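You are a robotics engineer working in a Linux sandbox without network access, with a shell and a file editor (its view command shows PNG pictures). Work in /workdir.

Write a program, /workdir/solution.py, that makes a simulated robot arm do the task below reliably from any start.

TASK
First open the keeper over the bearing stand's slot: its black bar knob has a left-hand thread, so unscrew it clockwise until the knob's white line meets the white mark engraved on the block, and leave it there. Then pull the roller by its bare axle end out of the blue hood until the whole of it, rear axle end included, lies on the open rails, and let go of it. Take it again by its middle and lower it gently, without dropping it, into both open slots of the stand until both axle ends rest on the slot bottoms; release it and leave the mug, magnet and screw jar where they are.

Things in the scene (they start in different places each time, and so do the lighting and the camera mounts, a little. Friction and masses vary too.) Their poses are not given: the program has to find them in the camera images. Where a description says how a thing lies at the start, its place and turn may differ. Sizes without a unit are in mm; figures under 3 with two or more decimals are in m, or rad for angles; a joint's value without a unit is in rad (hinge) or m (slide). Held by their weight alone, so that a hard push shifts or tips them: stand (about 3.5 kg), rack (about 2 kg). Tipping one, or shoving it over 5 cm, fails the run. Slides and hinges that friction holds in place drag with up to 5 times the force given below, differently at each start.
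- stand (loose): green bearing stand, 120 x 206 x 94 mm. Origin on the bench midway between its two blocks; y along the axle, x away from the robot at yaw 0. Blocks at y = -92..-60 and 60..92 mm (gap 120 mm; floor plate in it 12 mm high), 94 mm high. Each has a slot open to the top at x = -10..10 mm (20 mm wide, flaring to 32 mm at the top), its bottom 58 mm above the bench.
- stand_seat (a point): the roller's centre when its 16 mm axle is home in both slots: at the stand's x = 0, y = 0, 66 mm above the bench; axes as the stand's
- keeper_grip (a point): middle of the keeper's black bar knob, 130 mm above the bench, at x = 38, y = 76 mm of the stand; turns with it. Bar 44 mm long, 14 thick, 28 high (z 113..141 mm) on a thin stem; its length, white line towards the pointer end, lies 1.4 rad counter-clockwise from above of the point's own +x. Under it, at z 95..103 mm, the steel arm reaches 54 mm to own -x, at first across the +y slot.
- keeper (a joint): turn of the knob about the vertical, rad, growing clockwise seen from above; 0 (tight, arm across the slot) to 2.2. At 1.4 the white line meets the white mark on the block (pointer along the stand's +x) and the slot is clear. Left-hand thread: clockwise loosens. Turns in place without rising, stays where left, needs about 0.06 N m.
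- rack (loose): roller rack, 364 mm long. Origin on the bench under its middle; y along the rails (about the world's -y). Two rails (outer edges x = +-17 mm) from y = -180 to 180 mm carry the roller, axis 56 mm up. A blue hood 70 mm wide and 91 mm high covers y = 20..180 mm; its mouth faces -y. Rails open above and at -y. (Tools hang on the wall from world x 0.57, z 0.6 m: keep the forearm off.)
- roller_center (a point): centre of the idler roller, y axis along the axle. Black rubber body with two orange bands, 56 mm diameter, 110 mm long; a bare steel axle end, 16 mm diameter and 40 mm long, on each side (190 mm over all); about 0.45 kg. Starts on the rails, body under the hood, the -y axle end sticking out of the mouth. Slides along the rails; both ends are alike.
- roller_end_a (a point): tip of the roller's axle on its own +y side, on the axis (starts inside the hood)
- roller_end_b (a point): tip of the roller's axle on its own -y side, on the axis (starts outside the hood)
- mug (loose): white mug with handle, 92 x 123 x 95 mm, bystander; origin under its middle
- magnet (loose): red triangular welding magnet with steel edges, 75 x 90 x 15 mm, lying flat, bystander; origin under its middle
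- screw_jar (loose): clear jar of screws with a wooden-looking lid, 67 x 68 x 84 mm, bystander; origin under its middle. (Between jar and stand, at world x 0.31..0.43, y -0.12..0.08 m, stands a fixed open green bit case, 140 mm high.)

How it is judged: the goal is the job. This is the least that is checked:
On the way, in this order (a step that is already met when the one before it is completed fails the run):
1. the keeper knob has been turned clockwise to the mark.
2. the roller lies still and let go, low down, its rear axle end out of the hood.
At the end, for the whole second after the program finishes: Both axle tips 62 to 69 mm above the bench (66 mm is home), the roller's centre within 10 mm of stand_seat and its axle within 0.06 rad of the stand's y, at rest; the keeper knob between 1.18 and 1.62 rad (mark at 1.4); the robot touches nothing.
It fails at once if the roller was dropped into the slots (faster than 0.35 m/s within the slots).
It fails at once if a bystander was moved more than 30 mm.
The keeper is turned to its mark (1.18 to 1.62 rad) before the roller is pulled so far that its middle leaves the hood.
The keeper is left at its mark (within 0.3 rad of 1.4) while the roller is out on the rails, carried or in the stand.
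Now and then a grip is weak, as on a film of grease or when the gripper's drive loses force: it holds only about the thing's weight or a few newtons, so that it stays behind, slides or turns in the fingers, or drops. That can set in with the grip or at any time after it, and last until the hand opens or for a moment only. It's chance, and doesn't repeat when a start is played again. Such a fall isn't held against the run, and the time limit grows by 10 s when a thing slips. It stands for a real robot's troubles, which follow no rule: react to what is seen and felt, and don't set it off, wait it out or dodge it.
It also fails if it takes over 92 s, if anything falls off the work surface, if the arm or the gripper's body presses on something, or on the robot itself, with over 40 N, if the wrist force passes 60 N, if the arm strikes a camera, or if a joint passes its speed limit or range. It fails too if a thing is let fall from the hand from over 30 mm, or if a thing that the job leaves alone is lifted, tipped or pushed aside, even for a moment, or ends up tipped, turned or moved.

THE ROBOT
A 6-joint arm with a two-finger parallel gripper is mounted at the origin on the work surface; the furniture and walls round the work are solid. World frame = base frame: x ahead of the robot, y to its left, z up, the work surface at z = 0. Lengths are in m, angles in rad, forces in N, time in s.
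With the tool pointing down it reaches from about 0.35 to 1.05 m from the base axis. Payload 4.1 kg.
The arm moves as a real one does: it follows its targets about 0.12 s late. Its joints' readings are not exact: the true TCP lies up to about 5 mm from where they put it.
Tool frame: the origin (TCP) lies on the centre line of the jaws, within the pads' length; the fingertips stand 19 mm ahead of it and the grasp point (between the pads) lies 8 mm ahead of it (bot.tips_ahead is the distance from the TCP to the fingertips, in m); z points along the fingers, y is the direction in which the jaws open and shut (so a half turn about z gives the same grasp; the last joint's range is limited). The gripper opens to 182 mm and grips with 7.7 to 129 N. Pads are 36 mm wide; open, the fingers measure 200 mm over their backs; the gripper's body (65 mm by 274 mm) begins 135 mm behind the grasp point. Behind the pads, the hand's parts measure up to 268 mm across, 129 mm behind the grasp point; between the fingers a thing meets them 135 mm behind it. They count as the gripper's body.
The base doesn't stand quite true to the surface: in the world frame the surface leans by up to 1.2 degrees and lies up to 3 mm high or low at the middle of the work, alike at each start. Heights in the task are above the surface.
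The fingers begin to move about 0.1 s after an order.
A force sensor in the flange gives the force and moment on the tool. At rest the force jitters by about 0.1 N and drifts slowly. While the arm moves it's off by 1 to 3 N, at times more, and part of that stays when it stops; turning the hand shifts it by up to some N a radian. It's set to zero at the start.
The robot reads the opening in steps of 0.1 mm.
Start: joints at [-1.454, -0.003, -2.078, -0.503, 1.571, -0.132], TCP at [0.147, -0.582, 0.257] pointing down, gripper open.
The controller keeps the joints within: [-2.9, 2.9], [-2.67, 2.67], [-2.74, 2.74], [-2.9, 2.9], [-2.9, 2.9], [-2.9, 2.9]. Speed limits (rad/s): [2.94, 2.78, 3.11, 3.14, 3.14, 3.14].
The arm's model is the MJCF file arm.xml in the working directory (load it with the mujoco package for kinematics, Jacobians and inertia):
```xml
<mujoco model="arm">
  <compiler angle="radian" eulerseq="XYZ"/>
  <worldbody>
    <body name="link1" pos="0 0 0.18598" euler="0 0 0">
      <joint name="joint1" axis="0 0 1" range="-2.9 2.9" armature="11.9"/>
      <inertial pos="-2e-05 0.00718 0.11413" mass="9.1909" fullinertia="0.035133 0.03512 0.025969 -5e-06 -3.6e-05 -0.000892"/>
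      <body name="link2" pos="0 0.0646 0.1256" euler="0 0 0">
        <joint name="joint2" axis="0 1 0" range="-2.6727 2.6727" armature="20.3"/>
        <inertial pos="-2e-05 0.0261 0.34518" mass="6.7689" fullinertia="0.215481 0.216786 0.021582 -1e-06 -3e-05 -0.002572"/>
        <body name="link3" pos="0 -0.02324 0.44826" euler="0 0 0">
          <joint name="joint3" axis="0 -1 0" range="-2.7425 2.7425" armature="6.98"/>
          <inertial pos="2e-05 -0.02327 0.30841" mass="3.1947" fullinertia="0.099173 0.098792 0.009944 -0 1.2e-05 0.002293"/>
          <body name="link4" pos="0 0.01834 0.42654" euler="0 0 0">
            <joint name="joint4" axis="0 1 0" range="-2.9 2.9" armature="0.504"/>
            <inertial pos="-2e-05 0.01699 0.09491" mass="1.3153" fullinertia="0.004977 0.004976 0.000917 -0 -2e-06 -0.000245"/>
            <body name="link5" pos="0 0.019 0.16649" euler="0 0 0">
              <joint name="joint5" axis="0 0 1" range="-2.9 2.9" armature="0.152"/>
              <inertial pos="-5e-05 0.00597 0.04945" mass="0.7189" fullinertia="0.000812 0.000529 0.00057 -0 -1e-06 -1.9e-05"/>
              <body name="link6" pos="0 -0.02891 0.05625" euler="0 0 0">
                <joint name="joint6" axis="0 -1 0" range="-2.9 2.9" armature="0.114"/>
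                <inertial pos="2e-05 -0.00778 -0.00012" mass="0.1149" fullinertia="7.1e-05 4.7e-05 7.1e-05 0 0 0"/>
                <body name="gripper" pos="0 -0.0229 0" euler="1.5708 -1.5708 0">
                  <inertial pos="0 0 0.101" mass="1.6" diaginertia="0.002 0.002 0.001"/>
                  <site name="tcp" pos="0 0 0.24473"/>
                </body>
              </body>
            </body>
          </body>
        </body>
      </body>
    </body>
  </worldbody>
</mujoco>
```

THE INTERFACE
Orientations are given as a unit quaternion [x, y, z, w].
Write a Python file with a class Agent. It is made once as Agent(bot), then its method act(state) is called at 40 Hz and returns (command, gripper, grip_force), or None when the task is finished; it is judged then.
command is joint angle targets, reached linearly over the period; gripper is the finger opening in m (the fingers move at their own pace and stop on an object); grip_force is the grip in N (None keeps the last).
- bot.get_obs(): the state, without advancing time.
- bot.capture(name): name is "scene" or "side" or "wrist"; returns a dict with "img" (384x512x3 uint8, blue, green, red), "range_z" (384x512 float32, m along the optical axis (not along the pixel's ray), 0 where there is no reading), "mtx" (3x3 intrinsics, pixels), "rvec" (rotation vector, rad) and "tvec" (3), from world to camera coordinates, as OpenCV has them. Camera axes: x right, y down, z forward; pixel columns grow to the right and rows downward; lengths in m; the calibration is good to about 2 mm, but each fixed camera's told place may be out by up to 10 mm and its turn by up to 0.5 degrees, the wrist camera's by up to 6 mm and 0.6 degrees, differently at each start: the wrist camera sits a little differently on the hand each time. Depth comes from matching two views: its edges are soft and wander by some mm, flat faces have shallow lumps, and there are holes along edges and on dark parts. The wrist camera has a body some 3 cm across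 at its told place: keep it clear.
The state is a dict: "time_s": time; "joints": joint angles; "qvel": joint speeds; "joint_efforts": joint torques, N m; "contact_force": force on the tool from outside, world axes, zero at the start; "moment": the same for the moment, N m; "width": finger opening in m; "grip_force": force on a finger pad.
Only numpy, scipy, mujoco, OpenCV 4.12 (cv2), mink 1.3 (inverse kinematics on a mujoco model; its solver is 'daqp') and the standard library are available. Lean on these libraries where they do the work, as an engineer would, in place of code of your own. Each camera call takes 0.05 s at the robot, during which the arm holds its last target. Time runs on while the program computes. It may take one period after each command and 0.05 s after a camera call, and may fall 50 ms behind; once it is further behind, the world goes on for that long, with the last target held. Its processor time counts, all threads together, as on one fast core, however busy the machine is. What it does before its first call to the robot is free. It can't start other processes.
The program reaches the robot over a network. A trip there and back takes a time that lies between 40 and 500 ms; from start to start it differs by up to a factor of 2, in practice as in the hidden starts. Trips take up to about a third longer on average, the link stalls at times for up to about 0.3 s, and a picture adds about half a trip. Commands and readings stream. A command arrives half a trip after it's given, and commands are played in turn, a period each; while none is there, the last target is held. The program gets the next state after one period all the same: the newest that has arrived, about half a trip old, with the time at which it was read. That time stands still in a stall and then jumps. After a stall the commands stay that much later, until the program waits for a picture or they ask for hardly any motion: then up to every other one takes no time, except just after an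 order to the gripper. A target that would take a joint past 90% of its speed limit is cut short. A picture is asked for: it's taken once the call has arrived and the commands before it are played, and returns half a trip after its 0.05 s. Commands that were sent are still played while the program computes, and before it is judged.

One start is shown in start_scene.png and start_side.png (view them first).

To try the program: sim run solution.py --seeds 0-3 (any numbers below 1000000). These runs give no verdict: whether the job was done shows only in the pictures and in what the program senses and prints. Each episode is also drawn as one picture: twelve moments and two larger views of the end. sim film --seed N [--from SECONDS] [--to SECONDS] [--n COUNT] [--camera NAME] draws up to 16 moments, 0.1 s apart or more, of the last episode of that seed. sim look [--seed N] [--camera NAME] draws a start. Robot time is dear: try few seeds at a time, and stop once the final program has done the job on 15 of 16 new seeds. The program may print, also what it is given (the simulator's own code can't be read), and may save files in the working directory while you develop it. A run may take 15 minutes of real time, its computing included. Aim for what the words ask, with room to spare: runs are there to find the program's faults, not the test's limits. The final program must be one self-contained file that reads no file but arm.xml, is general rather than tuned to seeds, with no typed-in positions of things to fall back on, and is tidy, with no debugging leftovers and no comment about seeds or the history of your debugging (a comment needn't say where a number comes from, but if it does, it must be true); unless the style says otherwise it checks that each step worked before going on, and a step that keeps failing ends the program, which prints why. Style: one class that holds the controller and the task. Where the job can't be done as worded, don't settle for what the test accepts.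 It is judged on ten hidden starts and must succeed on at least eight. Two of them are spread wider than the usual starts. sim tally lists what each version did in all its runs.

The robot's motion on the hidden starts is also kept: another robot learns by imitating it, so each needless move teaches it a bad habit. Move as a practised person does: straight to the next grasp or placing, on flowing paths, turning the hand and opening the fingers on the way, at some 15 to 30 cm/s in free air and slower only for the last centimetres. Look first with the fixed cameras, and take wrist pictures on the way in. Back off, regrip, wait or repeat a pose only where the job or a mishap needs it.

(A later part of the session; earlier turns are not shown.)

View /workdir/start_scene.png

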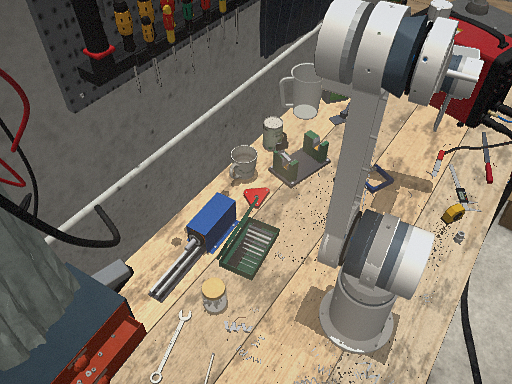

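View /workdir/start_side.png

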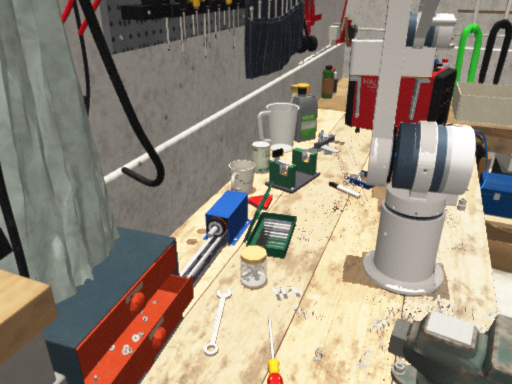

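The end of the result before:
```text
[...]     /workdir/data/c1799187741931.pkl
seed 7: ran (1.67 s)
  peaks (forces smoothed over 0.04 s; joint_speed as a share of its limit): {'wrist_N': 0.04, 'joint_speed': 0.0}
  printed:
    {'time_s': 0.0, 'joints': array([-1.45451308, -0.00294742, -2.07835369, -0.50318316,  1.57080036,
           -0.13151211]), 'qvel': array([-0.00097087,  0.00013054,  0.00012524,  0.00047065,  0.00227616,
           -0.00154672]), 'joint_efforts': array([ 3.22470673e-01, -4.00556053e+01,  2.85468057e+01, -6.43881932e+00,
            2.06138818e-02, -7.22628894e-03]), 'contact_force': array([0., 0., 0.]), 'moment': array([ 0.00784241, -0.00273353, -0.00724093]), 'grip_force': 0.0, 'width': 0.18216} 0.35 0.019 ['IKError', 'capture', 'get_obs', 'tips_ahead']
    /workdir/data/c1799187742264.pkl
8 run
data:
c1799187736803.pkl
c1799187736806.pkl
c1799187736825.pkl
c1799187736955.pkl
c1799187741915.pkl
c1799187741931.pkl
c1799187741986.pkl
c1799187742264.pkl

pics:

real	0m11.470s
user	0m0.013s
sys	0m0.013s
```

```bash
cd /workdir; i=0; for t in 36955 36825 36806 36803 41986 41915 41931 42264; do mv data/c17991877$t.pkl data/s$i.pkl; i=$((i+1)); done
cat > u.py <<'E'
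import numpy as np, cv2, pickle
np.set_printoptions(precision=4,suppress=True,linewidth=160)
def cloud(c):
    R=cv2.Rodrigues(np.array(c['rvec'],float))[0]; z=c['range_z']; K=c['mtx']
    v,u=np.mgrid[:384,:512]
    P=np.stack([(u-K[0][2])/K[0][0]*z,(v-K[1][2])/K[1][1]*z,z],-1)
    return (P-np.ravel(c['tvec']))@R, z>0
def top(cs,x=(0,0.9),y=(-0.7,0.7),r=0.002,zmax=.3):
    H=int((x[1]-x[0])/r);W=int((y[1]-y[0])/r)
    im=np.zeros((H,W,3),np.uint8); h=np.zeros((H,W),np.float32)
    P=[];C=[]
    for c in cs:
        p,m=cloud(c);P.append(p[m]);C.append(c['img'][m])
    P=np.concatenate(P);C=np.concatenate(C)
    o=np.argsort(P[:,2]);P=P[o];C=C[o]
    i=((x[1]-P[:,0])/r).astype(int);j=((y[1]-P[:,1])/r).astype(int)
    k=(i>=0)&(i<H-1)&(j>=0)&(j<W-1)&(P[:,2]<zmax)
    for a,b in((1,1),(0,1),(1,0),(0,0)):
        im[i[k]+a,j[k]+b]=C[k];h[i[k]+a,j[k]+b]=P[k,2]
    return im,cv2.applyColorMap(np.clip(h/zmax*255,0,255).astype(np.uint8),cv2.COLORMAP_TURBO)
E
cat > a.py <<'E'
from u import *
import mujoco
D=[pickle.load(open(f'data/s{i}.pkl','rb')) for i in range(8)]
m=mujoco.MjModel.from_xml_path('arm.xml');dd=mujoco.MjData(m)
for d in D[:4]:
  for n in('scene','side','wrist'):
    c=d[n];R=cv2.Rodrigues(np.array(c['rvec']))[0];p=-R.T@c['tvec'];print(n,p,R[2],np.ravel(c['mtx'])[[0,2,4,5]])
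  dd.qpos[:]=d['st']['joints'];mujoco.mj_kinematics(m,dd);T=dd.site_xmat[0].reshape(3,3)
  print(T,T.T@(p-dd.site_xpos[0]),T.T@R.T,sep='\n')
cv2.imwrite('o1.png',np.vstack([np.hstack([cv2.resize(d['scene']['img'][90:330,120:360],None,fx=2,fy=2,interpolation=cv2.INTER_CUBIC) for d in D[k:k+4]]) for k in(0,4)]))
cv2.imwrite('o2.png',np.vstack([np.hstack(top([d['scene'],d['side']])) for d in D[:3]]))
cv2.imwrite('o3.png',np.vstack([np.hstack([d[n]['img'] for d in D[:3]]) for n in('wrist','side')]))
E
python a.py
```

View /workdir/o1.png

View /workdir/o2.png

View /workdir/o3.png

```text
scene [-0.0617  0.5664  1.092 ] [ 0.3592 -0.5416 -0.76  ] [427.8401 259.5335 427.8401 190.3887]
side [0.0107 0.9891 0.6624] [ 0.3128 -0.8481 -0.4276] [428.0277 257.3785 428.0277 190.2997]
wrist [ 0.1603 -0.6613  0.482 ] [-0.0556  0.2176 -0.9744] [356.0395 251.7578 356.0395 194.5987]
[[ 0.2453 -0.9695 -0.0002]
 [-0.9695 -0.2453  0.0014]
 [-0.0014 -0.0002 -1.    ]]
[ 0.0805  0.0069 -0.2254]
[[-0.0006 -0.9748 -0.2232]
 [ 1.     -0.0008  0.0007]
 [-0.0009 -0.2232  0.9748]]
scene [-0.0438  0.586   1.0907] [ 0.3822 -0.5279 -0.7585] [427.8401 259.5335 427.8401 190.3887]
side [0.0286 0.9937 0.6859] [ 0.292  -0.8475 -0.4433] [428.0277 257.3785 428.0277 190.2997]
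wrist [ 0.1602 -0.6613  0.482 ] [-0.0556  0.2176 -0.9744] [356.0395 251.7578 356.0395 194.5987]
[[ 0.2453 -0.9695 -0.0002]
 [-0.9695 -0.2453  0.0014]
 [-0.0014 -0.0002 -1.    ]]
[ 0.0805  0.0069 -0.2254]
[[-0.0006 -0.9748 -0.2232]
 [ 1.     -0.0008  0.0007]
 [-0.0009 -0.2232  0.9748]]
scene [-0.0676  0.5693  1.0967] [ 0.3721 -0.5315 -0.761 ] [427.8401 259.5335 427.8401 190.3887]
side [0.0348 0.9911 0.6816] [ 0.32   -0.8397 -0.4387] [428.0277 257.3785 428.0277 190.2997]
wrist [ 0.1602 -0.6613  0.482 ] [-0.0556  0.2176 -0.9744] [356.0395 251.7578 356.0395 194.5987]
[[ 0.2453 -0.9695 -0.0002]
 [-0.9695 -0.2453  0.0014]
 [-0.0014 -0.0002 -1.    ]]
[ 0.0805  0.0069 -0.2254]
[[-0.0006 -0.9748 -0.2232]
 [ 1.     -0.0008  0.0007]
 [-0.0009 -0.2232  0.9748]]
scene [-0.0567  0.5819  1.1011] [ 0.3751 -0.5335 -0.7581] [427.8401 259.5335 427.8401 190.3887]
side [0.0104 0.9904 0.6793] [ 0.3241 -0.8378 -0.4393] [428.0277 257.3785 428.0277 190.2997]
wrist [ 0.1602 -0.6613  0.482 ] [-0.0556  0.2176 -0.9744] [356.0395 251.7578 356.0395 194.5987]
[[ 0.2453 -0.9695 -0.0001]
 [-0.9695 -0.2453  0.0014]
 [-0.0014 -0.0002 -1.    ]]
[ 0.0805  0.0069 -0.2254]
[[-0.0006 -0.9748 -0.2232]
 [ 1.     -0.0008  0.0008]
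 [-0.0009 -0.2232  0.9748]]
```

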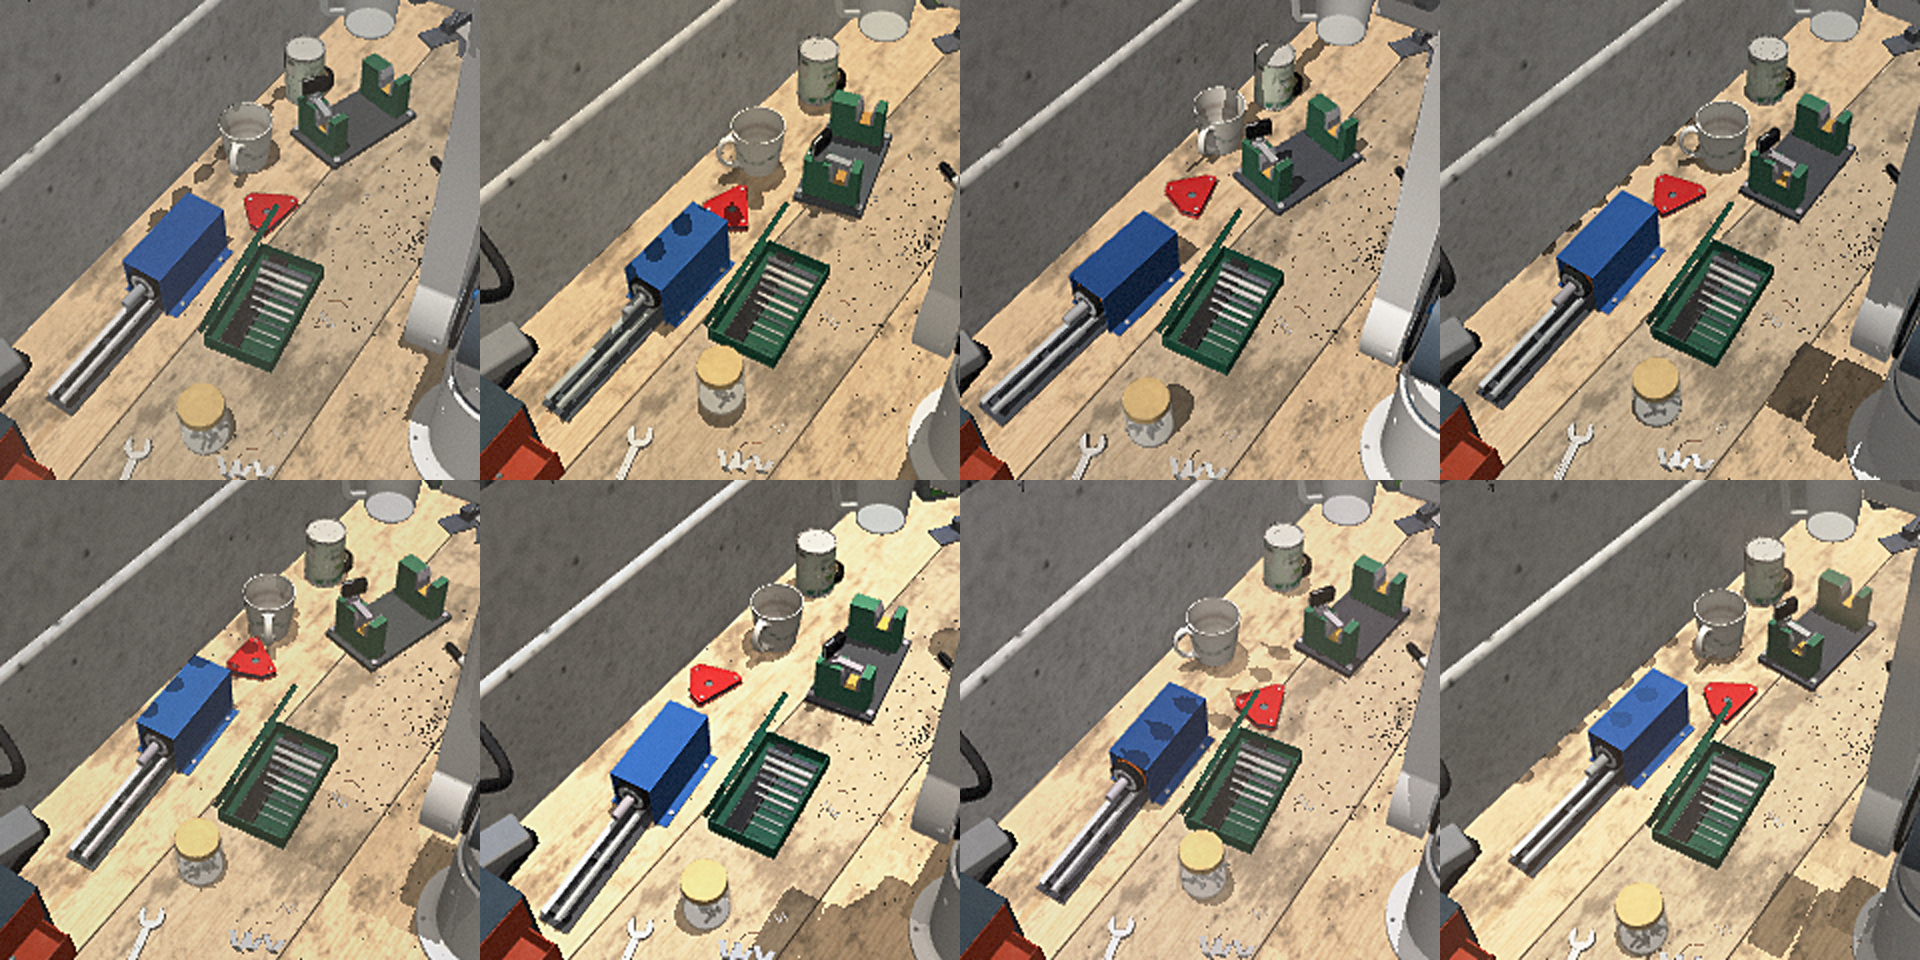

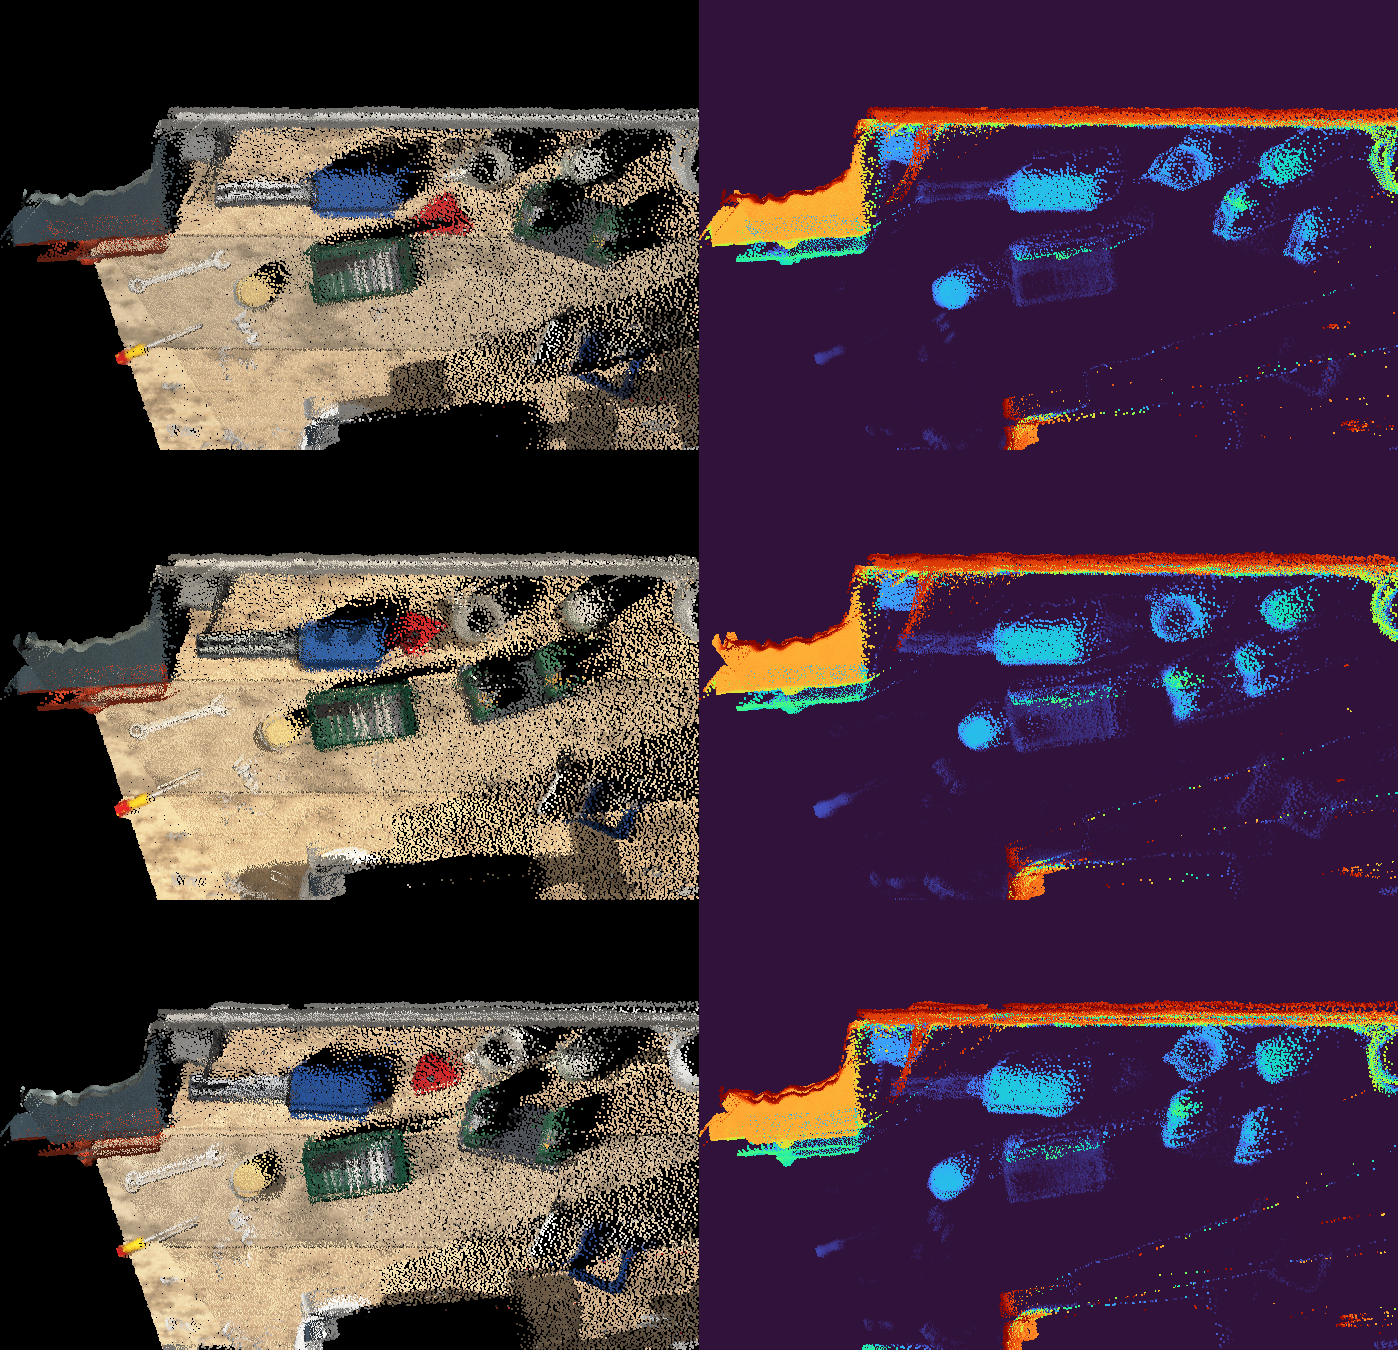

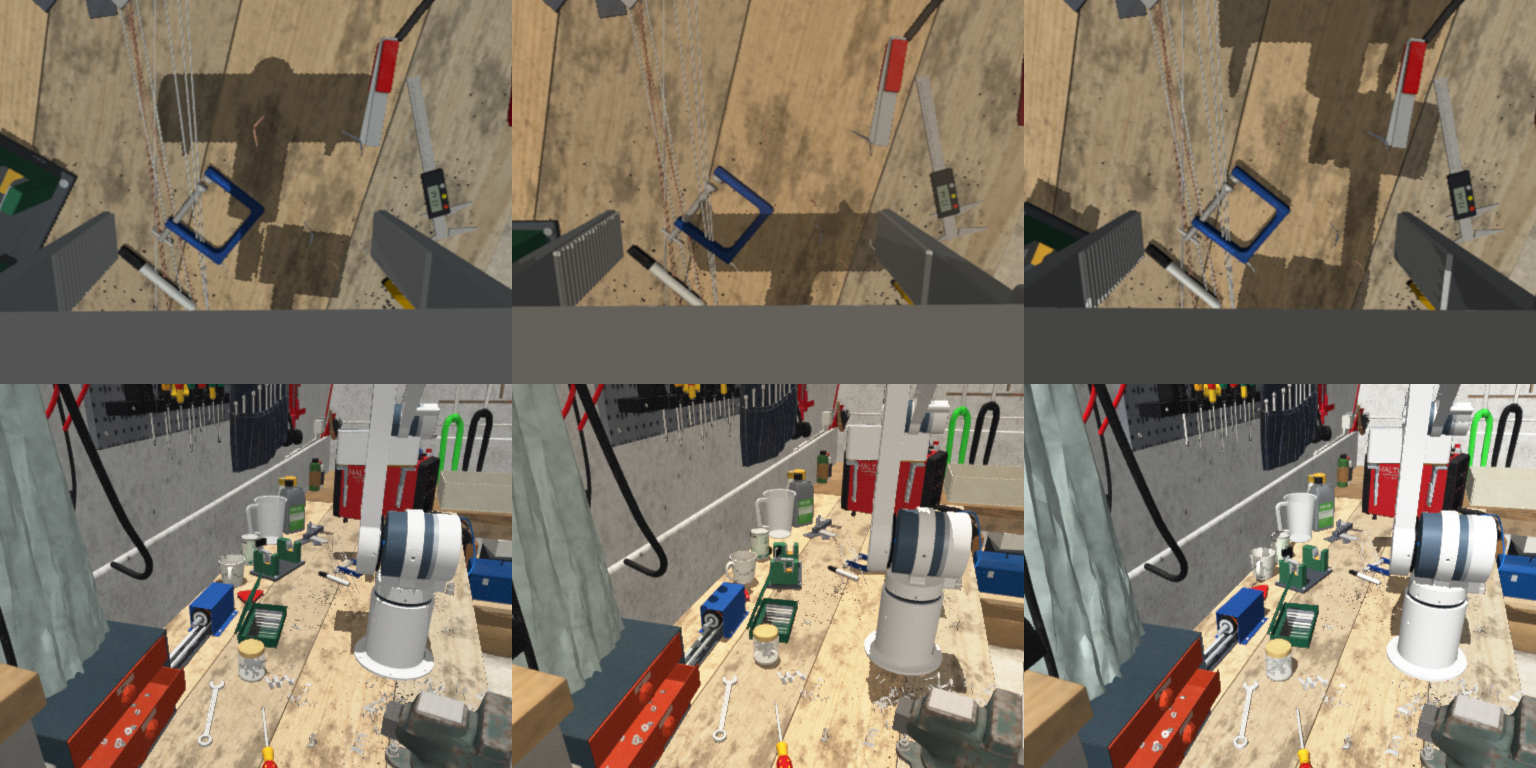

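```bash
cd /workdir; cat > a.py <<'E'
from u import *
D=[pickle.load(open(f'data/s{i}.pkl','rb')) for i in range(8)]
P=[];C=[]
for d in D:
  for n in('scene','side'):
    p,m=cloud(d[n]);z=d[n]['range_z']
    m&=(cv2.dilate(z,np.ones((3,3)))-cv2.erode(np.where(z>0,z,9).astype('f'),np.ones((3,3))))<.03
    P.append(p[m]);C.append(d[n]['img'][m])
    k=m&(abs(p[...,2])<.025)&(p[...,0]>.1)&(p[...,0]<.62)&(abs(p[...,1])<.6);q=p[k]
    for _ in range(4):
        A=np.c_[q[:,:2]-[.45,-.1],np.ones(len(q))];w=np.linalg.lstsq(A,q[:,2])[0];r=q[:,2]-A@w;q=q[abs(r)<2.5*r.std()]
    print(n,w,r.std())
P=np.concatenate(P);C=np.concatenate(C)
def view(k,a,b,ra,rb,r=.0015):
    im=np.full((int((rb[1]-rb[0])/r),int((ra[1]-ra[0])/r),3),(255,220,255),np.uint8)
    j=((P[k,a]-ra[0])/r).astype(int);i=((rb[1]-P[k,b])/r).astype(int);o=(i>=0)&(j>=0)&(i<im.shape[0])&(j<im.shape[1]);im[i[o],j[o]]=C[k][o]
    for t in np.arange(-1,1.01,.1):
        x=int((t-ra[0])/r);y=int((rb[1]-t)/r)
        cv2.line(im,(x,0),(x,2000),(255,0,0));cv2.line(im,(0,y),(2000,y),(255,0,0));cv2.putText(im,'%.1f'%t,(x,12),0,.4,0);cv2.putText(im,'%.1f'%t,(0,y),0,.4,0)
    return im
a=np.hstack([view((P[:,1]>l)&(P[:,1]<h),0,2,(.25,.85),(-.05,1.0)) for l,h in((-.6,-.3),(-.3,0),(0,.2),(.2,.36))])
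b=view((P[:,0]>.35)&(P[:,0]<.645),1,2,(-1.2,1.2),(-.05,1.0))
cv2.imwrite('o1.png',np.vstack([a[:,:1590],b[:,:1590]]))
E
python a.py
```

View /workdir/o1.png

```text
scene [-0.0129  0.0056 -0.0105] 0.003474776663729209
side [-0.0167  0.0022 -0.0145] 0.0023142276861575304
scene [-0.0051  0.0034 -0.0073] 0.003420041290375734
side [-0.0131 -0.0034 -0.0064] 0.002214932152898395
scene [-0.006   0.0057 -0.0093] 0.0036141103224014396
side [-0.0036  0.0045 -0.0091] 0.002420070645564712
scene [-0.0044 -0.0061  0.004 ] 0.003198999923013126
side [-0.0072 -0.0099  0.0043] 0.00218427657234495
scene [-0.0108 -0.0029  0.0021] 0.0032295924179073275
side [-0.0139  0.0031 -0.0147] 0.0025373369522528277
scene [-0.009  -0.0045  0.    ] 0.0034019234894812596
side [-0.0081  0.0029 -0.0049] 0.0021965112961646557
scene [-0.0048 -0.0009  0.0059] 0.003127526899405768
side [-0.0028 -0.0022  0.0028] 0.0022069899401276406
scene [-0.0124  0.     -0.0054] 0.0035671961199115775
side [-0.0107 -0.0013 -0.001 ] 0.0023347820553847047
```

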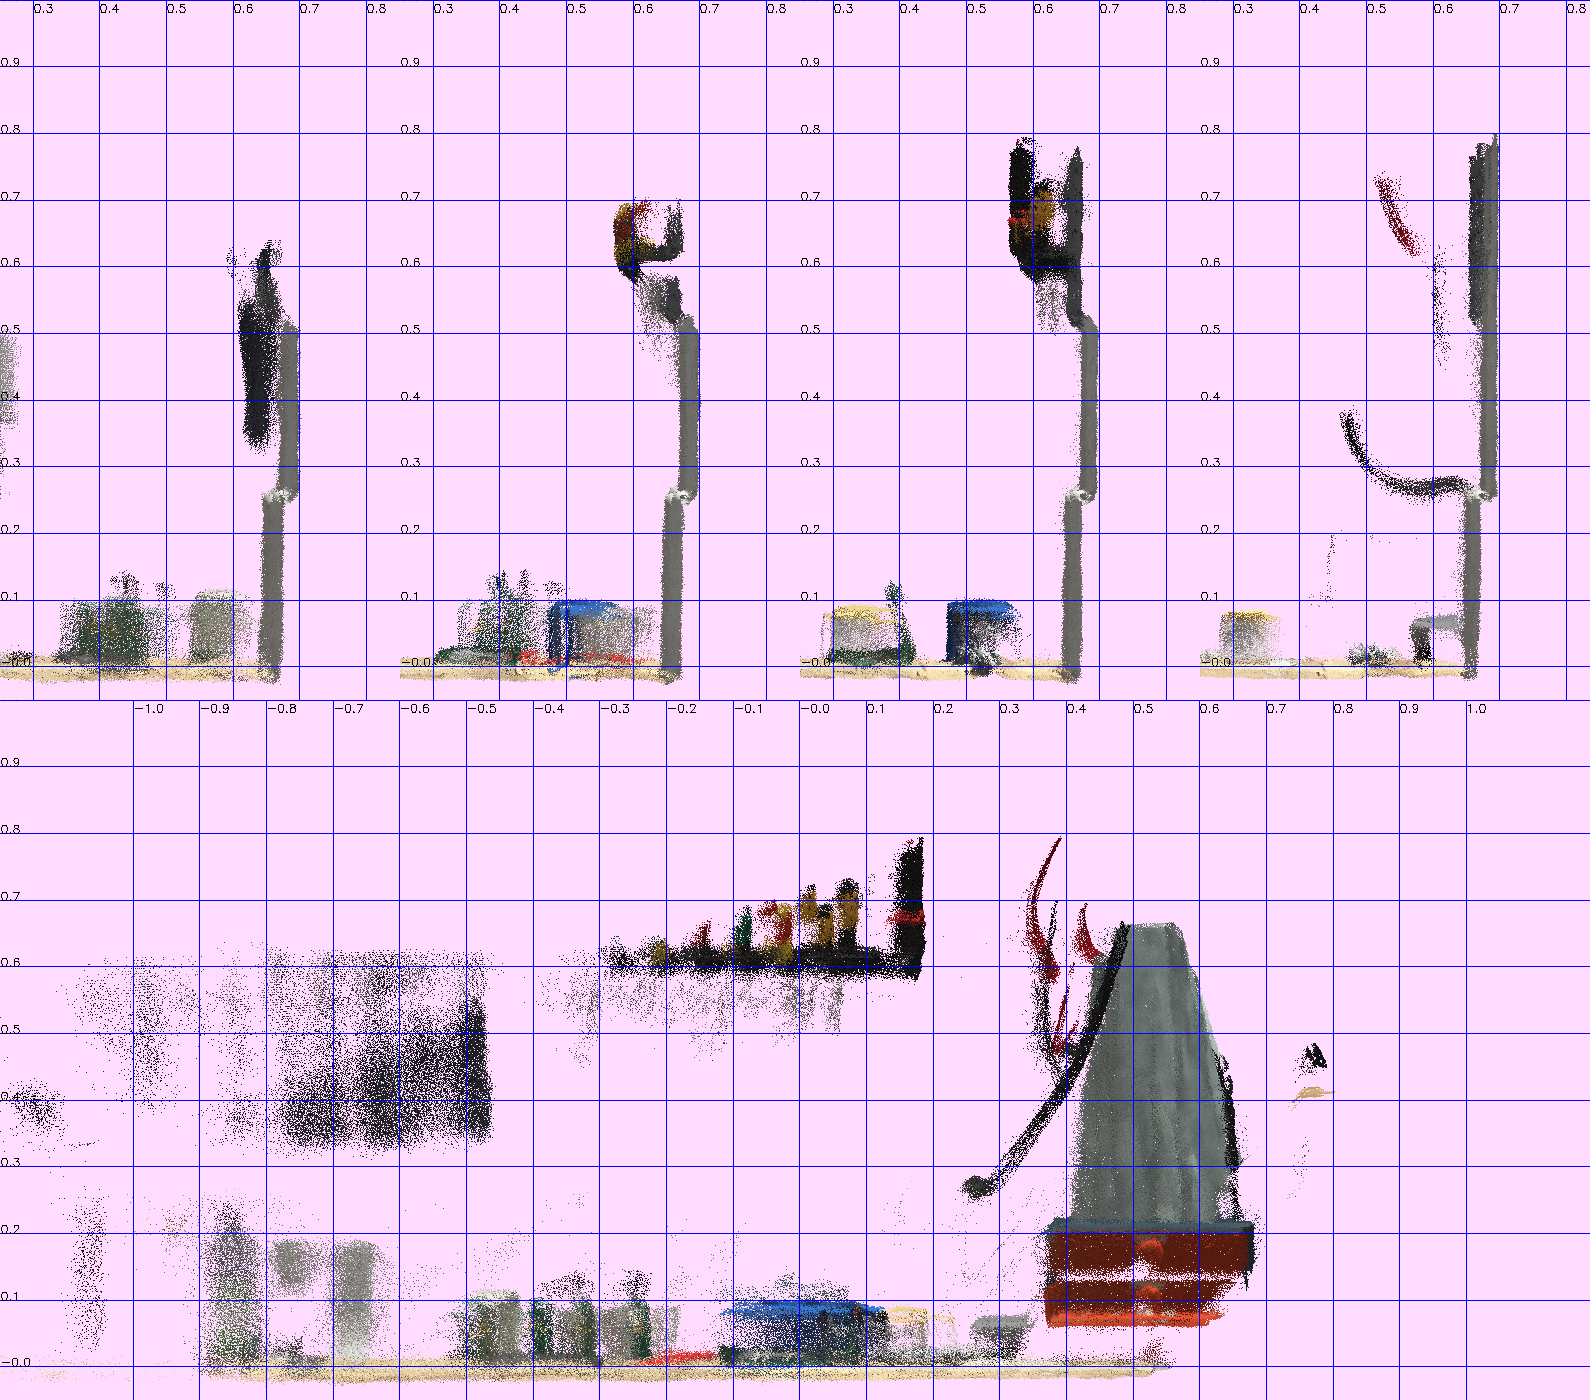

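```bash
cd /workdir; cat > co.py <<'E'
from u import *
def level(c):
    p,m=cloud(c)
    q=p[m&(abs(p[...,2])<.03)&(np.hypot(p[...,0],p[...,1])<.8)][::10]
    for _ in range(4):
        A=np.c_[q[:,:2],np.ones(len(q))];w=np.linalg.lstsq(A,q[:,2])[0];r=q[:,2]-A@w;q=q[abs(r)<2.2*r.std()]
    p[...,2]-=p[...,:2]@w[:2]+w[2]
    return p[m],c['img'][m].astype(float)
G=.005
def grid(p):
    g=np.zeros((200,360),np.float32);i=np.round((p[:,:2]-[0,-.9])/G).astype(int);k=((i>=0)&(i<g.shape)).all(1);g[i[k,0],i[k,1]]=1
    return cv2.morphologyEx(g,cv2.MORPH_CLOSE,np.ones((2,2)))
def search(layers,yaws,n):
    best=(-9,)
    X,Y=np.mgrid[-n:n+1,-n:n+1]*G
    for a in yaws:
        x=X*np.cos(a)+Y*np.sin(a);y=-X*np.sin(a)+Y*np.cos(a);s=0
        for g,f,w in layers:
            t=f(x,y).astype('f');s=s+cv2.filter2D(g,-1,t*w/t.sum())
        i=np.unravel_index(s.argmax(),s.shape);best=max(best,(s[i],i[0]*G,i[1]*G-.9,a))
    return np.array(best)
def coarse(c):
    p,col=level(c);b,g,r=col.T;z=p[:,2]
    green=(g>1.15*r)&(g>1.05*b);blue=(b>1.5*r)&(b>1.2*g)
    tall=(z>.06)&(z<.15)
    blk=lambda x,y:(abs(x)<.05)&(abs(abs(y)-.076)<.016)
    s=search([(grid(p[green&tall]),blk,1),(grid(p[tall]),blk,.5),(grid(p[tall]),lambda x,y:(abs(x)<.075)&(abs(y)<.12)&~blk(x,y),-1)],np.arange(-1.2,1.21,.06),30)
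    hd=lambda x,y:(abs(x)<.035)&(abs(y-.1)<.08)
    h=search([(grid(p[blue&tall]),hd,1),(grid(p[(z>.012)&(z<.07)]),lambda x,y:(abs(x)<.017)&(abs(y+.08)<.1),.5)],np.pi+np.arange(-.6,.61,.03),38)
    return s,h
if __name__=='__main__':
  import time
  for i in range(8):
    d=pickle.load(open(f'data/s{i}.pkl','rb'));t=time.process_time();print(*coarse(d['scene']),time.process_time()-t);print('   ',*coarse(d['side']))
  cv2.imwrite('o1.png',np.vstack([cv2.resize(pickle.load(open(f'data/s{i}.pkl','rb'))['wrist']['img'][190:330],None,fx=3.5,fy=3.5,interpolation=cv2.INTER_CUBIC) for i in (0,5)]+[cv2.resize(cv2.applyColorMap((d['wrist']['range_z'][190:330]*500).clip(0,255).astype('u1'),cv2.COLORMAP_TURBO),None,fx=3.5,fy=3.5)]))
E
python co.py
```

View /workdir/o1.png

```text
[ 0.8462  0.45   -0.435  -0.3   ] [1.4487 0.525  0.09   3.1116] 0.874262635
    [ 0.7275  0.46   -0.425  -0.3   ] [1.3069 0.525  0.095  3.1716]
[ 0.8664  0.445  -0.32    0.3   ] [1.4942 0.52   0.125  3.1416] 0.7661471040000001
    [ 0.5846  0.435  -0.33    0.24  ] [1.3083 0.51   0.115  3.1716]
[ 0.894  0.44  -0.32  -0.18 ] [1.4499 0.525  0.145  3.0816] 0.7541847100000001
    [ 0.7244  0.46   -0.32   -0.24  ] [1.2465 0.535  0.14   3.0816]
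[ 0.8698  0.425  -0.325   0.06  ] [1.4704 0.54   0.125  3.2016] 0.7724602670000005
    [ 0.6716  0.425  -0.325   0.06  ] [1.2652 0.54   0.12   3.2016]
[ 0.8808  0.41   -0.41   -0.24  ] [1.4787 0.545  0.08   3.2316] 0.758354851
    [ 0.7398  0.415  -0.415  -0.18  ] [1.314  0.55   0.075  3.2316]
[ 0.8241  0.41   -0.31    0.24  ] [1.4496 0.52   0.15   3.2616] 0.7305473409999994
    [ 0.5658  0.4    -0.315   0.24  ] [1.2659 0.515  0.145  3.2316]
[ 0.8742  0.415  -0.405  -0.06  ] [1.4152 0.52   0.11   3.1716] 0.7214335470000002
    [ 0.6848  0.405  -0.4    -0.06  ] [1.3561 0.51   0.11   3.1716]
[ 0.7612  0.42   -0.4    -0.06  ] [1.4669 0.53   0.055  3.1116] 0.7144067149999991
    [ 0.4984  0.435  -0.395  -0.06  ] [1.3629 0.54   0.06   3.1116]
```

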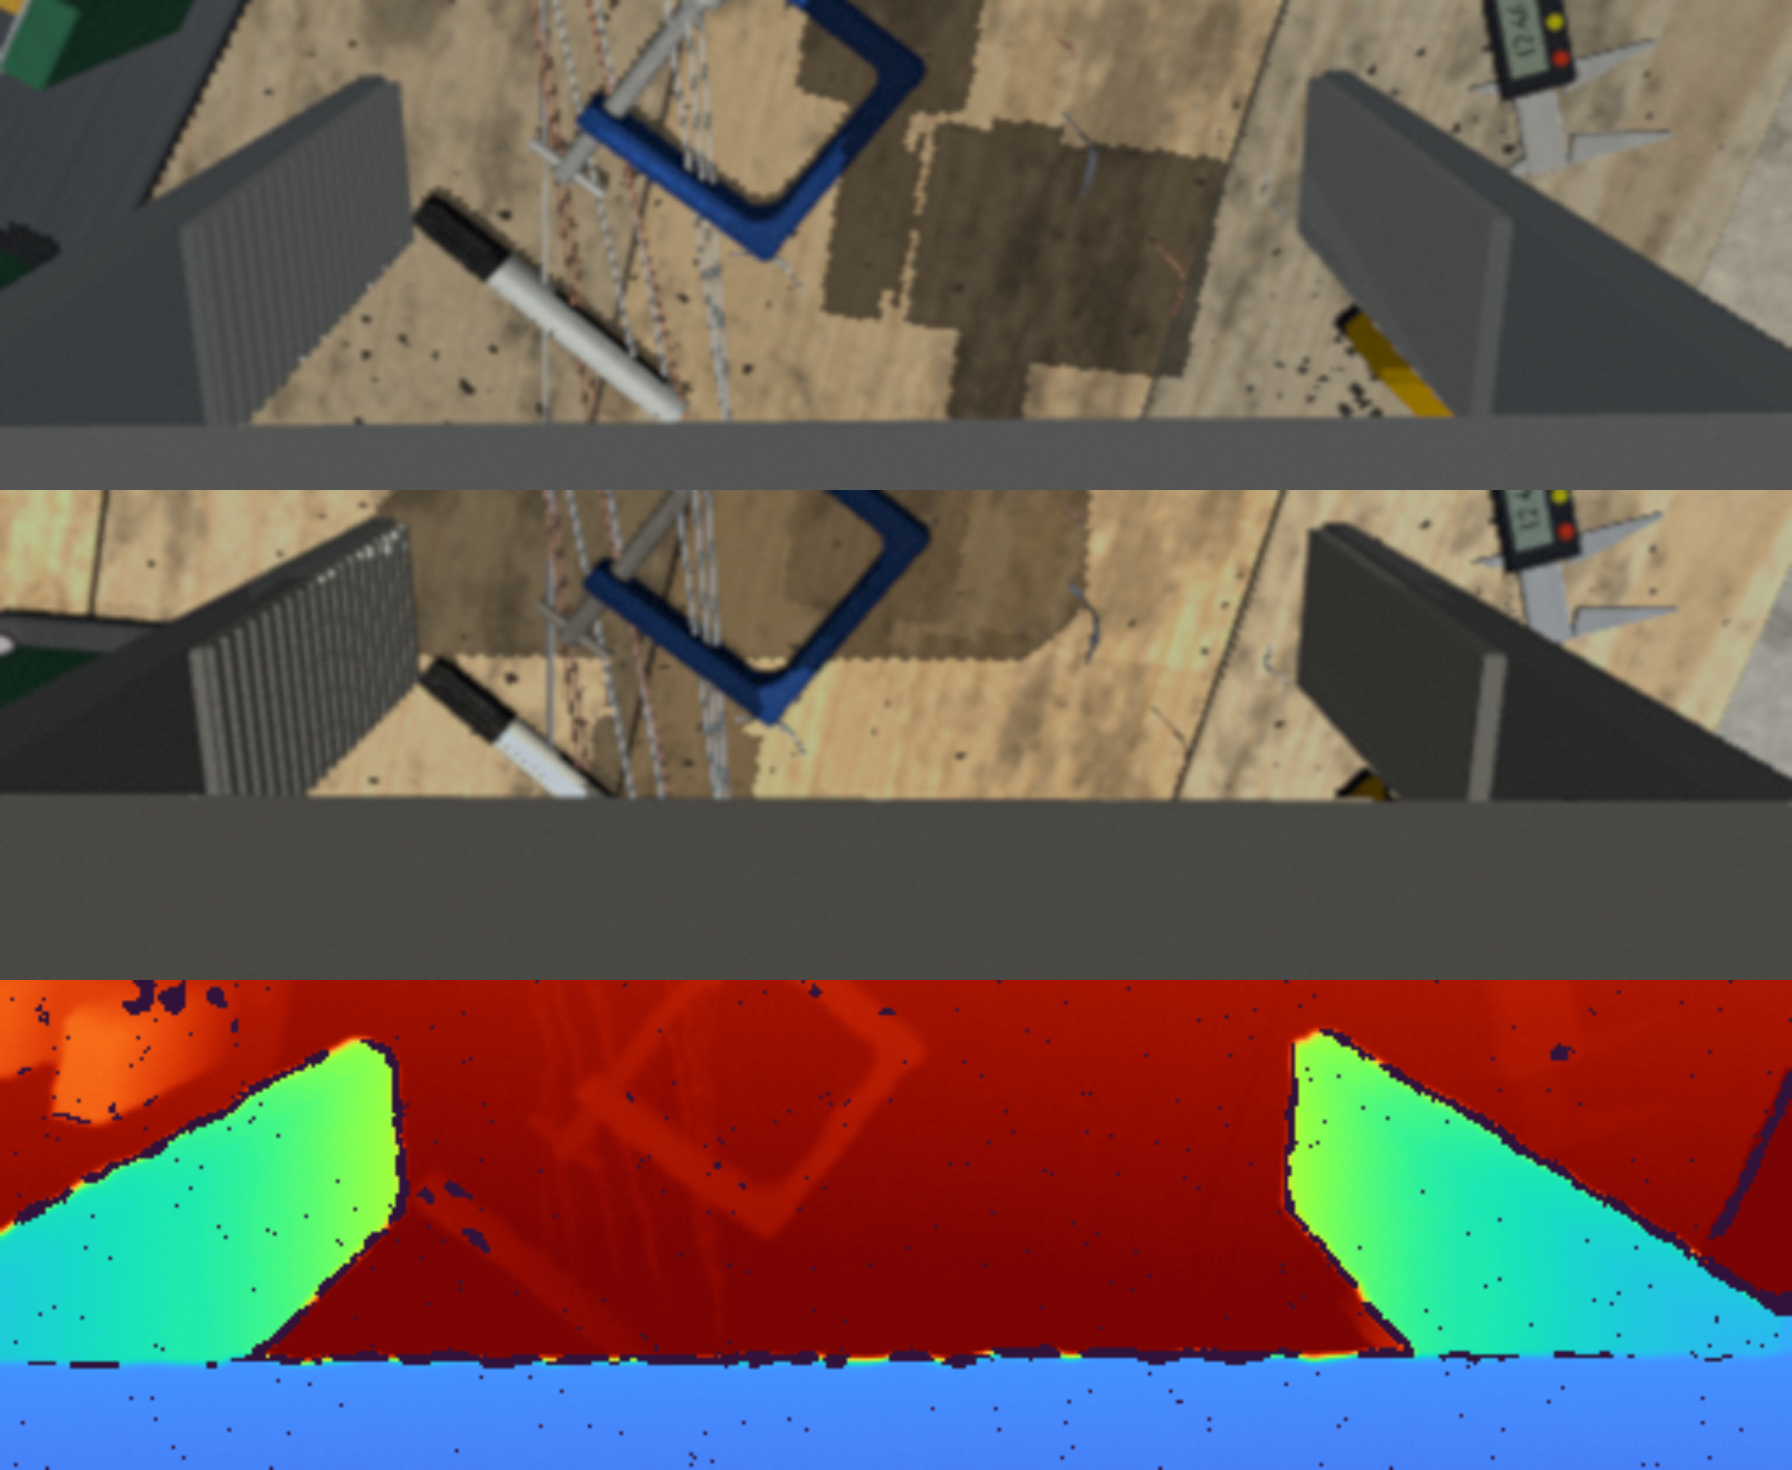

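```bash
cd /workdir; cat >> u.py <<'E'
import mujoco
_m=mujoco.MjModel.from_xml_path('/workdir/arm.xml');_d=mujoco.MjData(_m)
def fk(q):
    _d.qpos[:]=q;mujoco.mj_kinematics(_m,_d);return _d.site_xpos[0].copy(),_d.site_xmat[0].reshape(3,3).copy()
def view(P,C,a,b,ra,rb,r=.0005,g=.02):
    im=np.full((int(round((rb[1]-rb[0])/r)),int(round((ra[1]-ra[0])/r)),3),(255,220,255),np.uint8)
    j=((P[:,a]-ra[0])/r).astype(int);i=((rb[1]-P[:,b])/r).astype(int);o=(i>=0)&(j>=0)&(i<im.shape[0]-1)&(j<im.shape[1]-1)
    for s,t in((1,1),(0,1),(1,0),(0,0)): im[i[o]+s,j[o]+t]=C[o]
    o=im.copy()
    for t in np.arange(-1,1.01,g):
        x=int(round((t-ra[0])/r));y=int(round((rb[1]-t)/r))
        cv2.line(im,(x,0),(x,2000),(255,0,0));cv2.line(im,(0,y),(2000,y),(255,0,0))
    im=cv2.addWeighted(im,.3,o,.7,0)
    for t in np.arange(-1,1.01,g):
        x=int((t-ra[0])/r);y=int((rb[1]-t)/r)
        cv2.putText(im,'%.0f'%(t*1e3),(x,12),0,.4,0);cv2.putText(im,'%.0f'%(t*1e3),(0,y),0,.4,0)
    return im
E
cat > a.py <<'E'
from u import *
for i in range(8):
    d=pickle.load(open(f'data/s{i}.pkl','rb'));p,m=cloud(d['wrist']);o,R=fk(d['st']['joints']);q=(p[m]-o)@R
    out=[]
    for s in(1,-1):
        k=(abs(q[:,1]*s-.091)<.012)&(q[:,2]>-.025)&(q[:,2]<.01)&(abs(q[:,0])<.012);out.append(np.median(q[k,1]))
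    k=(abs(q[:,1])<.04)&(q[:,2]<-.1);print(np.array(out),np.percentile(q[k,0],[10,50,90]),np.percentile(q[k,2],[2,50,98]))
C=d['wrist']['img'][m];k=q[:,2]<.05
cv2.imwrite('o1.png',np.hstack([view(q[k],C[k],1,2,(-.14,.14),(-.2,.05)),view(q[k],C[k],0,2,(-.08,.08),(-.2,.05))]))
E
python a.py
cat > ex.py <<'E'
import numpy as np, pickle, time, mujoco, mink, sys
from scipy.spatial.transform import Rotation as Rot, Slerp
E
sed -n 1,7p u.py >> ex.py; sed -n '2,/^if __name/p' co.py | head -n -1 >> ex.py; cat >> ex.py <<'E'
def down(yaw,th=0,ph=0): return Rot.from_euler('y',-th)*Rot.from_euler('x',ph)*Rot.from_euler('ZX',[yaw,np.pi])
class Agent:
    def __init__(s,bot):
        s.bot=bot;s.m=mujoco.MjModel.from_xml_path('arm.xml');s.c=mink.Configuration(s.m);s.t=mink.FrameTask('tcp','site',1,1);s.g=s.run();s.L=[];s.w=.182
    def act(s,st):
        s.st=st;return next(s.g,None)
    def go(s,p,R,T):
        X=s.c.get_transform_frame_to_world('tcp','site').as_matrix();sl=Slerp([0,1],Rot.concatenate([Rot.from_matrix(X[:3,:3]),R]))
        for u in list(np.linspace(0,1,int(T*40)))+[1]*6:
            u=u*u*(3-2*u);Y=np.eye(4);Y[:3,:3]=sl(u).as_matrix();Y[:3,3]=X[:3,3]*(1-u)+u*np.array(p)
            s.t.set_target(mink.SE3.from_matrix(Y))
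            for _ in range(2): s.c.integrate_inplace(mink.solve_ik(s.c,[s.t],1,'daqp',1e-8),1)
            yield s.c.q,s.w,None
    def cap(s,n):
        c=s.bot.capture(n);c['st']=s.bot.get_obs();c['q']=s.c.q;s.L.append(c);print(n,s.st['time_s'],c['st']['time_s'],c['st']['joints']-s.c.q,c['st']['contact_force']);return c
    def run(s):
        s.c.update(s.st['joints']);a,h=coarse(s.cap('scene'));s.cap('wrist');s.w=.06
        yield from s.go([a[1]+.03,a[2]+.07,.21],down(a[3]-1.74),2);s.cap('wrist')
        yield from s.go([h[1]-.03,h[2]-.03,.17],down(h[3]-1.5*np.pi,.2,.0),2.5);s.cap('wrist');s.cap('scene');s.cap('side')
        yield from s.go([h[1]-.02,h[2]-.01,.14],down(h[3]-1.5*np.pi,.2,.3),1.2);s.cap('wrist');s.cap('scene');s.cap('side')
        f='data/e%d_%d.pkl'%(a[1]*1000,-a[2]*1000);pickle.dump((a,h,s.L),open('/workdir/'+f,'wb'));print(f)
E
sim run ex.py --seeds 0-2
```

View /workdir/o1.png

```text
[ 0.0927 -0.0895] [0.028  0.0285 0.0291] [-0.165  -0.155  -0.1388]
[ 0.0873 -0.0947] [0.029  0.0296 0.0301] [-0.1662 -0.1556 -0.1383]
[ 0.0922 -0.0893] [0.0269 0.0275 0.0281] [-0.1637 -0.1533 -0.1365]
[ 0.0916 -0.0911] [0.0315 0.032  0.0325] [-0.169  -0.1583 -0.1398]
[ 0.0912 -0.0906] [0.0327 0.0333 0.0338] [-0.1704 -0.1579 -0.1338]
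[ 0.0927 -0.0892] [0.0356 0.0361 0.0366] [-0.1736 -0.1611 -0.1364]
[ 0.0934 -0.0894] [0.0308 0.0313 0.0319] [-0.1682 -0.1581 -0.1414]
[ 0.0897 -0.092 ] [0.0314 0.032  0.0325] [-0.169  -0.1581 -0.1394]
seed 0: ran (9.35 s, 0.85 s of it while the program computed)
  peaks (forces smoothed over 0.04 s; joint_speed as a share of its limit): {'wrist_N': 1.55, 'joint_speed': 0.34}
  printed:
    scene 0.0 0.0917 [ 0.  0. -0. -0.  0.  0.] [-0.1025 -0.0488  0.1511]
    wrist 0.0 1.0583 [ 0. -0. -0. -0. -0.  0.] [-0.1121 -0.0384 -0.1003]
    wrist 3.2167 3.325 [-0.0017 -0.0029 -0.0029  0.0015 -0.     -0.001 ] [ 3.1319 -2.1317 -0.1148]
    wrist 5.9833 6.1 [ 0.0006 -0.0006 -0.0002 -0.      0.001  -0.0001] [ 1.45   -0.2431  0.4436]
    scene 5.9833 6.2167 [ 0.0006 -0.0006 -0.0002 -0.0001  0.0005  0.    ] [ 1.3913 -0.6342  0.2531]
    side 5.9833 6.325 [ 0.0006 -0.0006 -0.0002 -0.0001  0.0003  0.    ] [ 1.4323 -0.6581  0.286 ]
    wrist 7.6833 7.8 [ 0.0005  0.0004 -0.0006 -0.0001 -0.0007  0.0005] [1.5122 0.092  1.6606]
    scene 7.6833 7.9167 [ 0.0004  0.0005 -0.0006 -0.0001 -0.0003  0.0002] [1.334  0.1945 1.7908]
    side 7.6833 8.0333 [ 0.0003  0.0005 -0.0007 -0.0001 -0.0001  0.0001] [ 1.302  -0.2785  1.6941]
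    data/e450_435.pkl
seed 1: ran (9.54 s, 0.83 s of it while the program computed)
  peaks (forces smoothed over 0.04 s; joint_speed as a share of its limit): {'wrist_N': 1.74, 'joint_speed': 0.24}
  printed:
    scene 0.0 0.1167 [-0.  0. -0. -0.  0. -0.] [ 0.1747  0.0123 -0.0504]
    wrist 0.0 1.0917 [-0.  0. -0. -0. -0.  0.] [-0.0296  0.1327  0.1987]
    wrist 3.2417 3.3833 [ 0.0003 -0.0021 -0.0025  0.0006  0.     -0.0004] [-0.5508 -0.1058 -0.1563]
    wrist 6.0333 6.175 [ 0.0005 -0.0006 -0.0001 -0.      0.0009 -0.    ] [-1.6905 -0.33    0.3229]
    scene 6.0333 6.3167 [ 0.0005 -0.0006 -0.0001 -0.0001  0.0005  0.0001] [-1.7582 -0.3288  0.0801]
    side 6.0333 6.45 [ 0.0005 -0.0006 -0.0001 -0.      0.0002  0.0001] [-1.6988 -0.2915  0.2654]
    wrist 7.7917 7.9417 [ 0.0005  0.0005 -0.0001 -0.0001 -0.0007  0.0005] [-0.7112 -1.1858 -0.3307]
    scene 7.7917 8.075 [ 0.0004  0.0005 -0.0001 -0.0001 -0.0003  0.0002] [-0.7828 -1.099  -0.3552]
    side 7.7917 8.2167 [ 0.0003  0.0005 -0.0001 -0.0001 -0.0001  0.0001] [-0.7438 -0.9429 -0.5951]
    data/e445_320.pkl
seed 2: ran (9.46 s, 0.79 s of it while the program computed)
  peaks (forces smoothed over 0.04 s; joint_speed as a share of its limit): {'wrist_N': 1.73, 'joint_speed': 0.35}
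  printed:
    scene 0.0 0.1083 [-0.  0. -0. -0. -0. -0.] [-0.0943 -0.16    0.0517]
    wrist 0.0 1.0333 [-0.  0. -0.  0.  0. -0.] [ 0.1755  0.0462 -0.0037]
    wrist 3.1833 3.325 [-0.0015 -0.0032 -0.0032  0.0015 -0.     -0.0008] [-0.2671 -1.1999  0.4684]
    wrist 5.975 6.1167 [ 0.0005 -0.0003 -0.0032 -0.0001  0.0006 -0.    ] [-0.5482 -0.4541  0.2769]
    scene 5.975 6.25 [ 0.0005 -0.0003 -0.0032 -0.0001  0.0003  0.0001] [-0.3029 -0.5986  0.2149]
    side 5.975 6.3833 [ 0.0005 -0.0003 -0.0032 -0.0001  0.0002  0.    ] [-0.3552 -0.5186  0.3486]
    wrist 7.7333 7.875 [ 0.0005  0.0005  0.0014 -0.0001 -0.0007  0.0005] [-0.3203 -0.883  -0.1903]
    scene 7.7333 8.0 [ 0.0005  0.0005  0.0007 -0.0001 -0.0003  0.0002] [ 0.0091 -0.8774 -0.0159]
    side 7.7333 8.1333 [ 0.0003  0.0005  0.0003 -0.0001 -0.0001  0.0001] [-0.131  -0.6822  0.0804]
    data/e440_320.pkl
seed 0 drawn, picture: /workdir/pics/film_11_0.png
seed 1 drawn, picture: /workdir/pics/film_11_1.png
seed 2 drawn, picture: /workdir/pics/film_11_2.png
3 run
```

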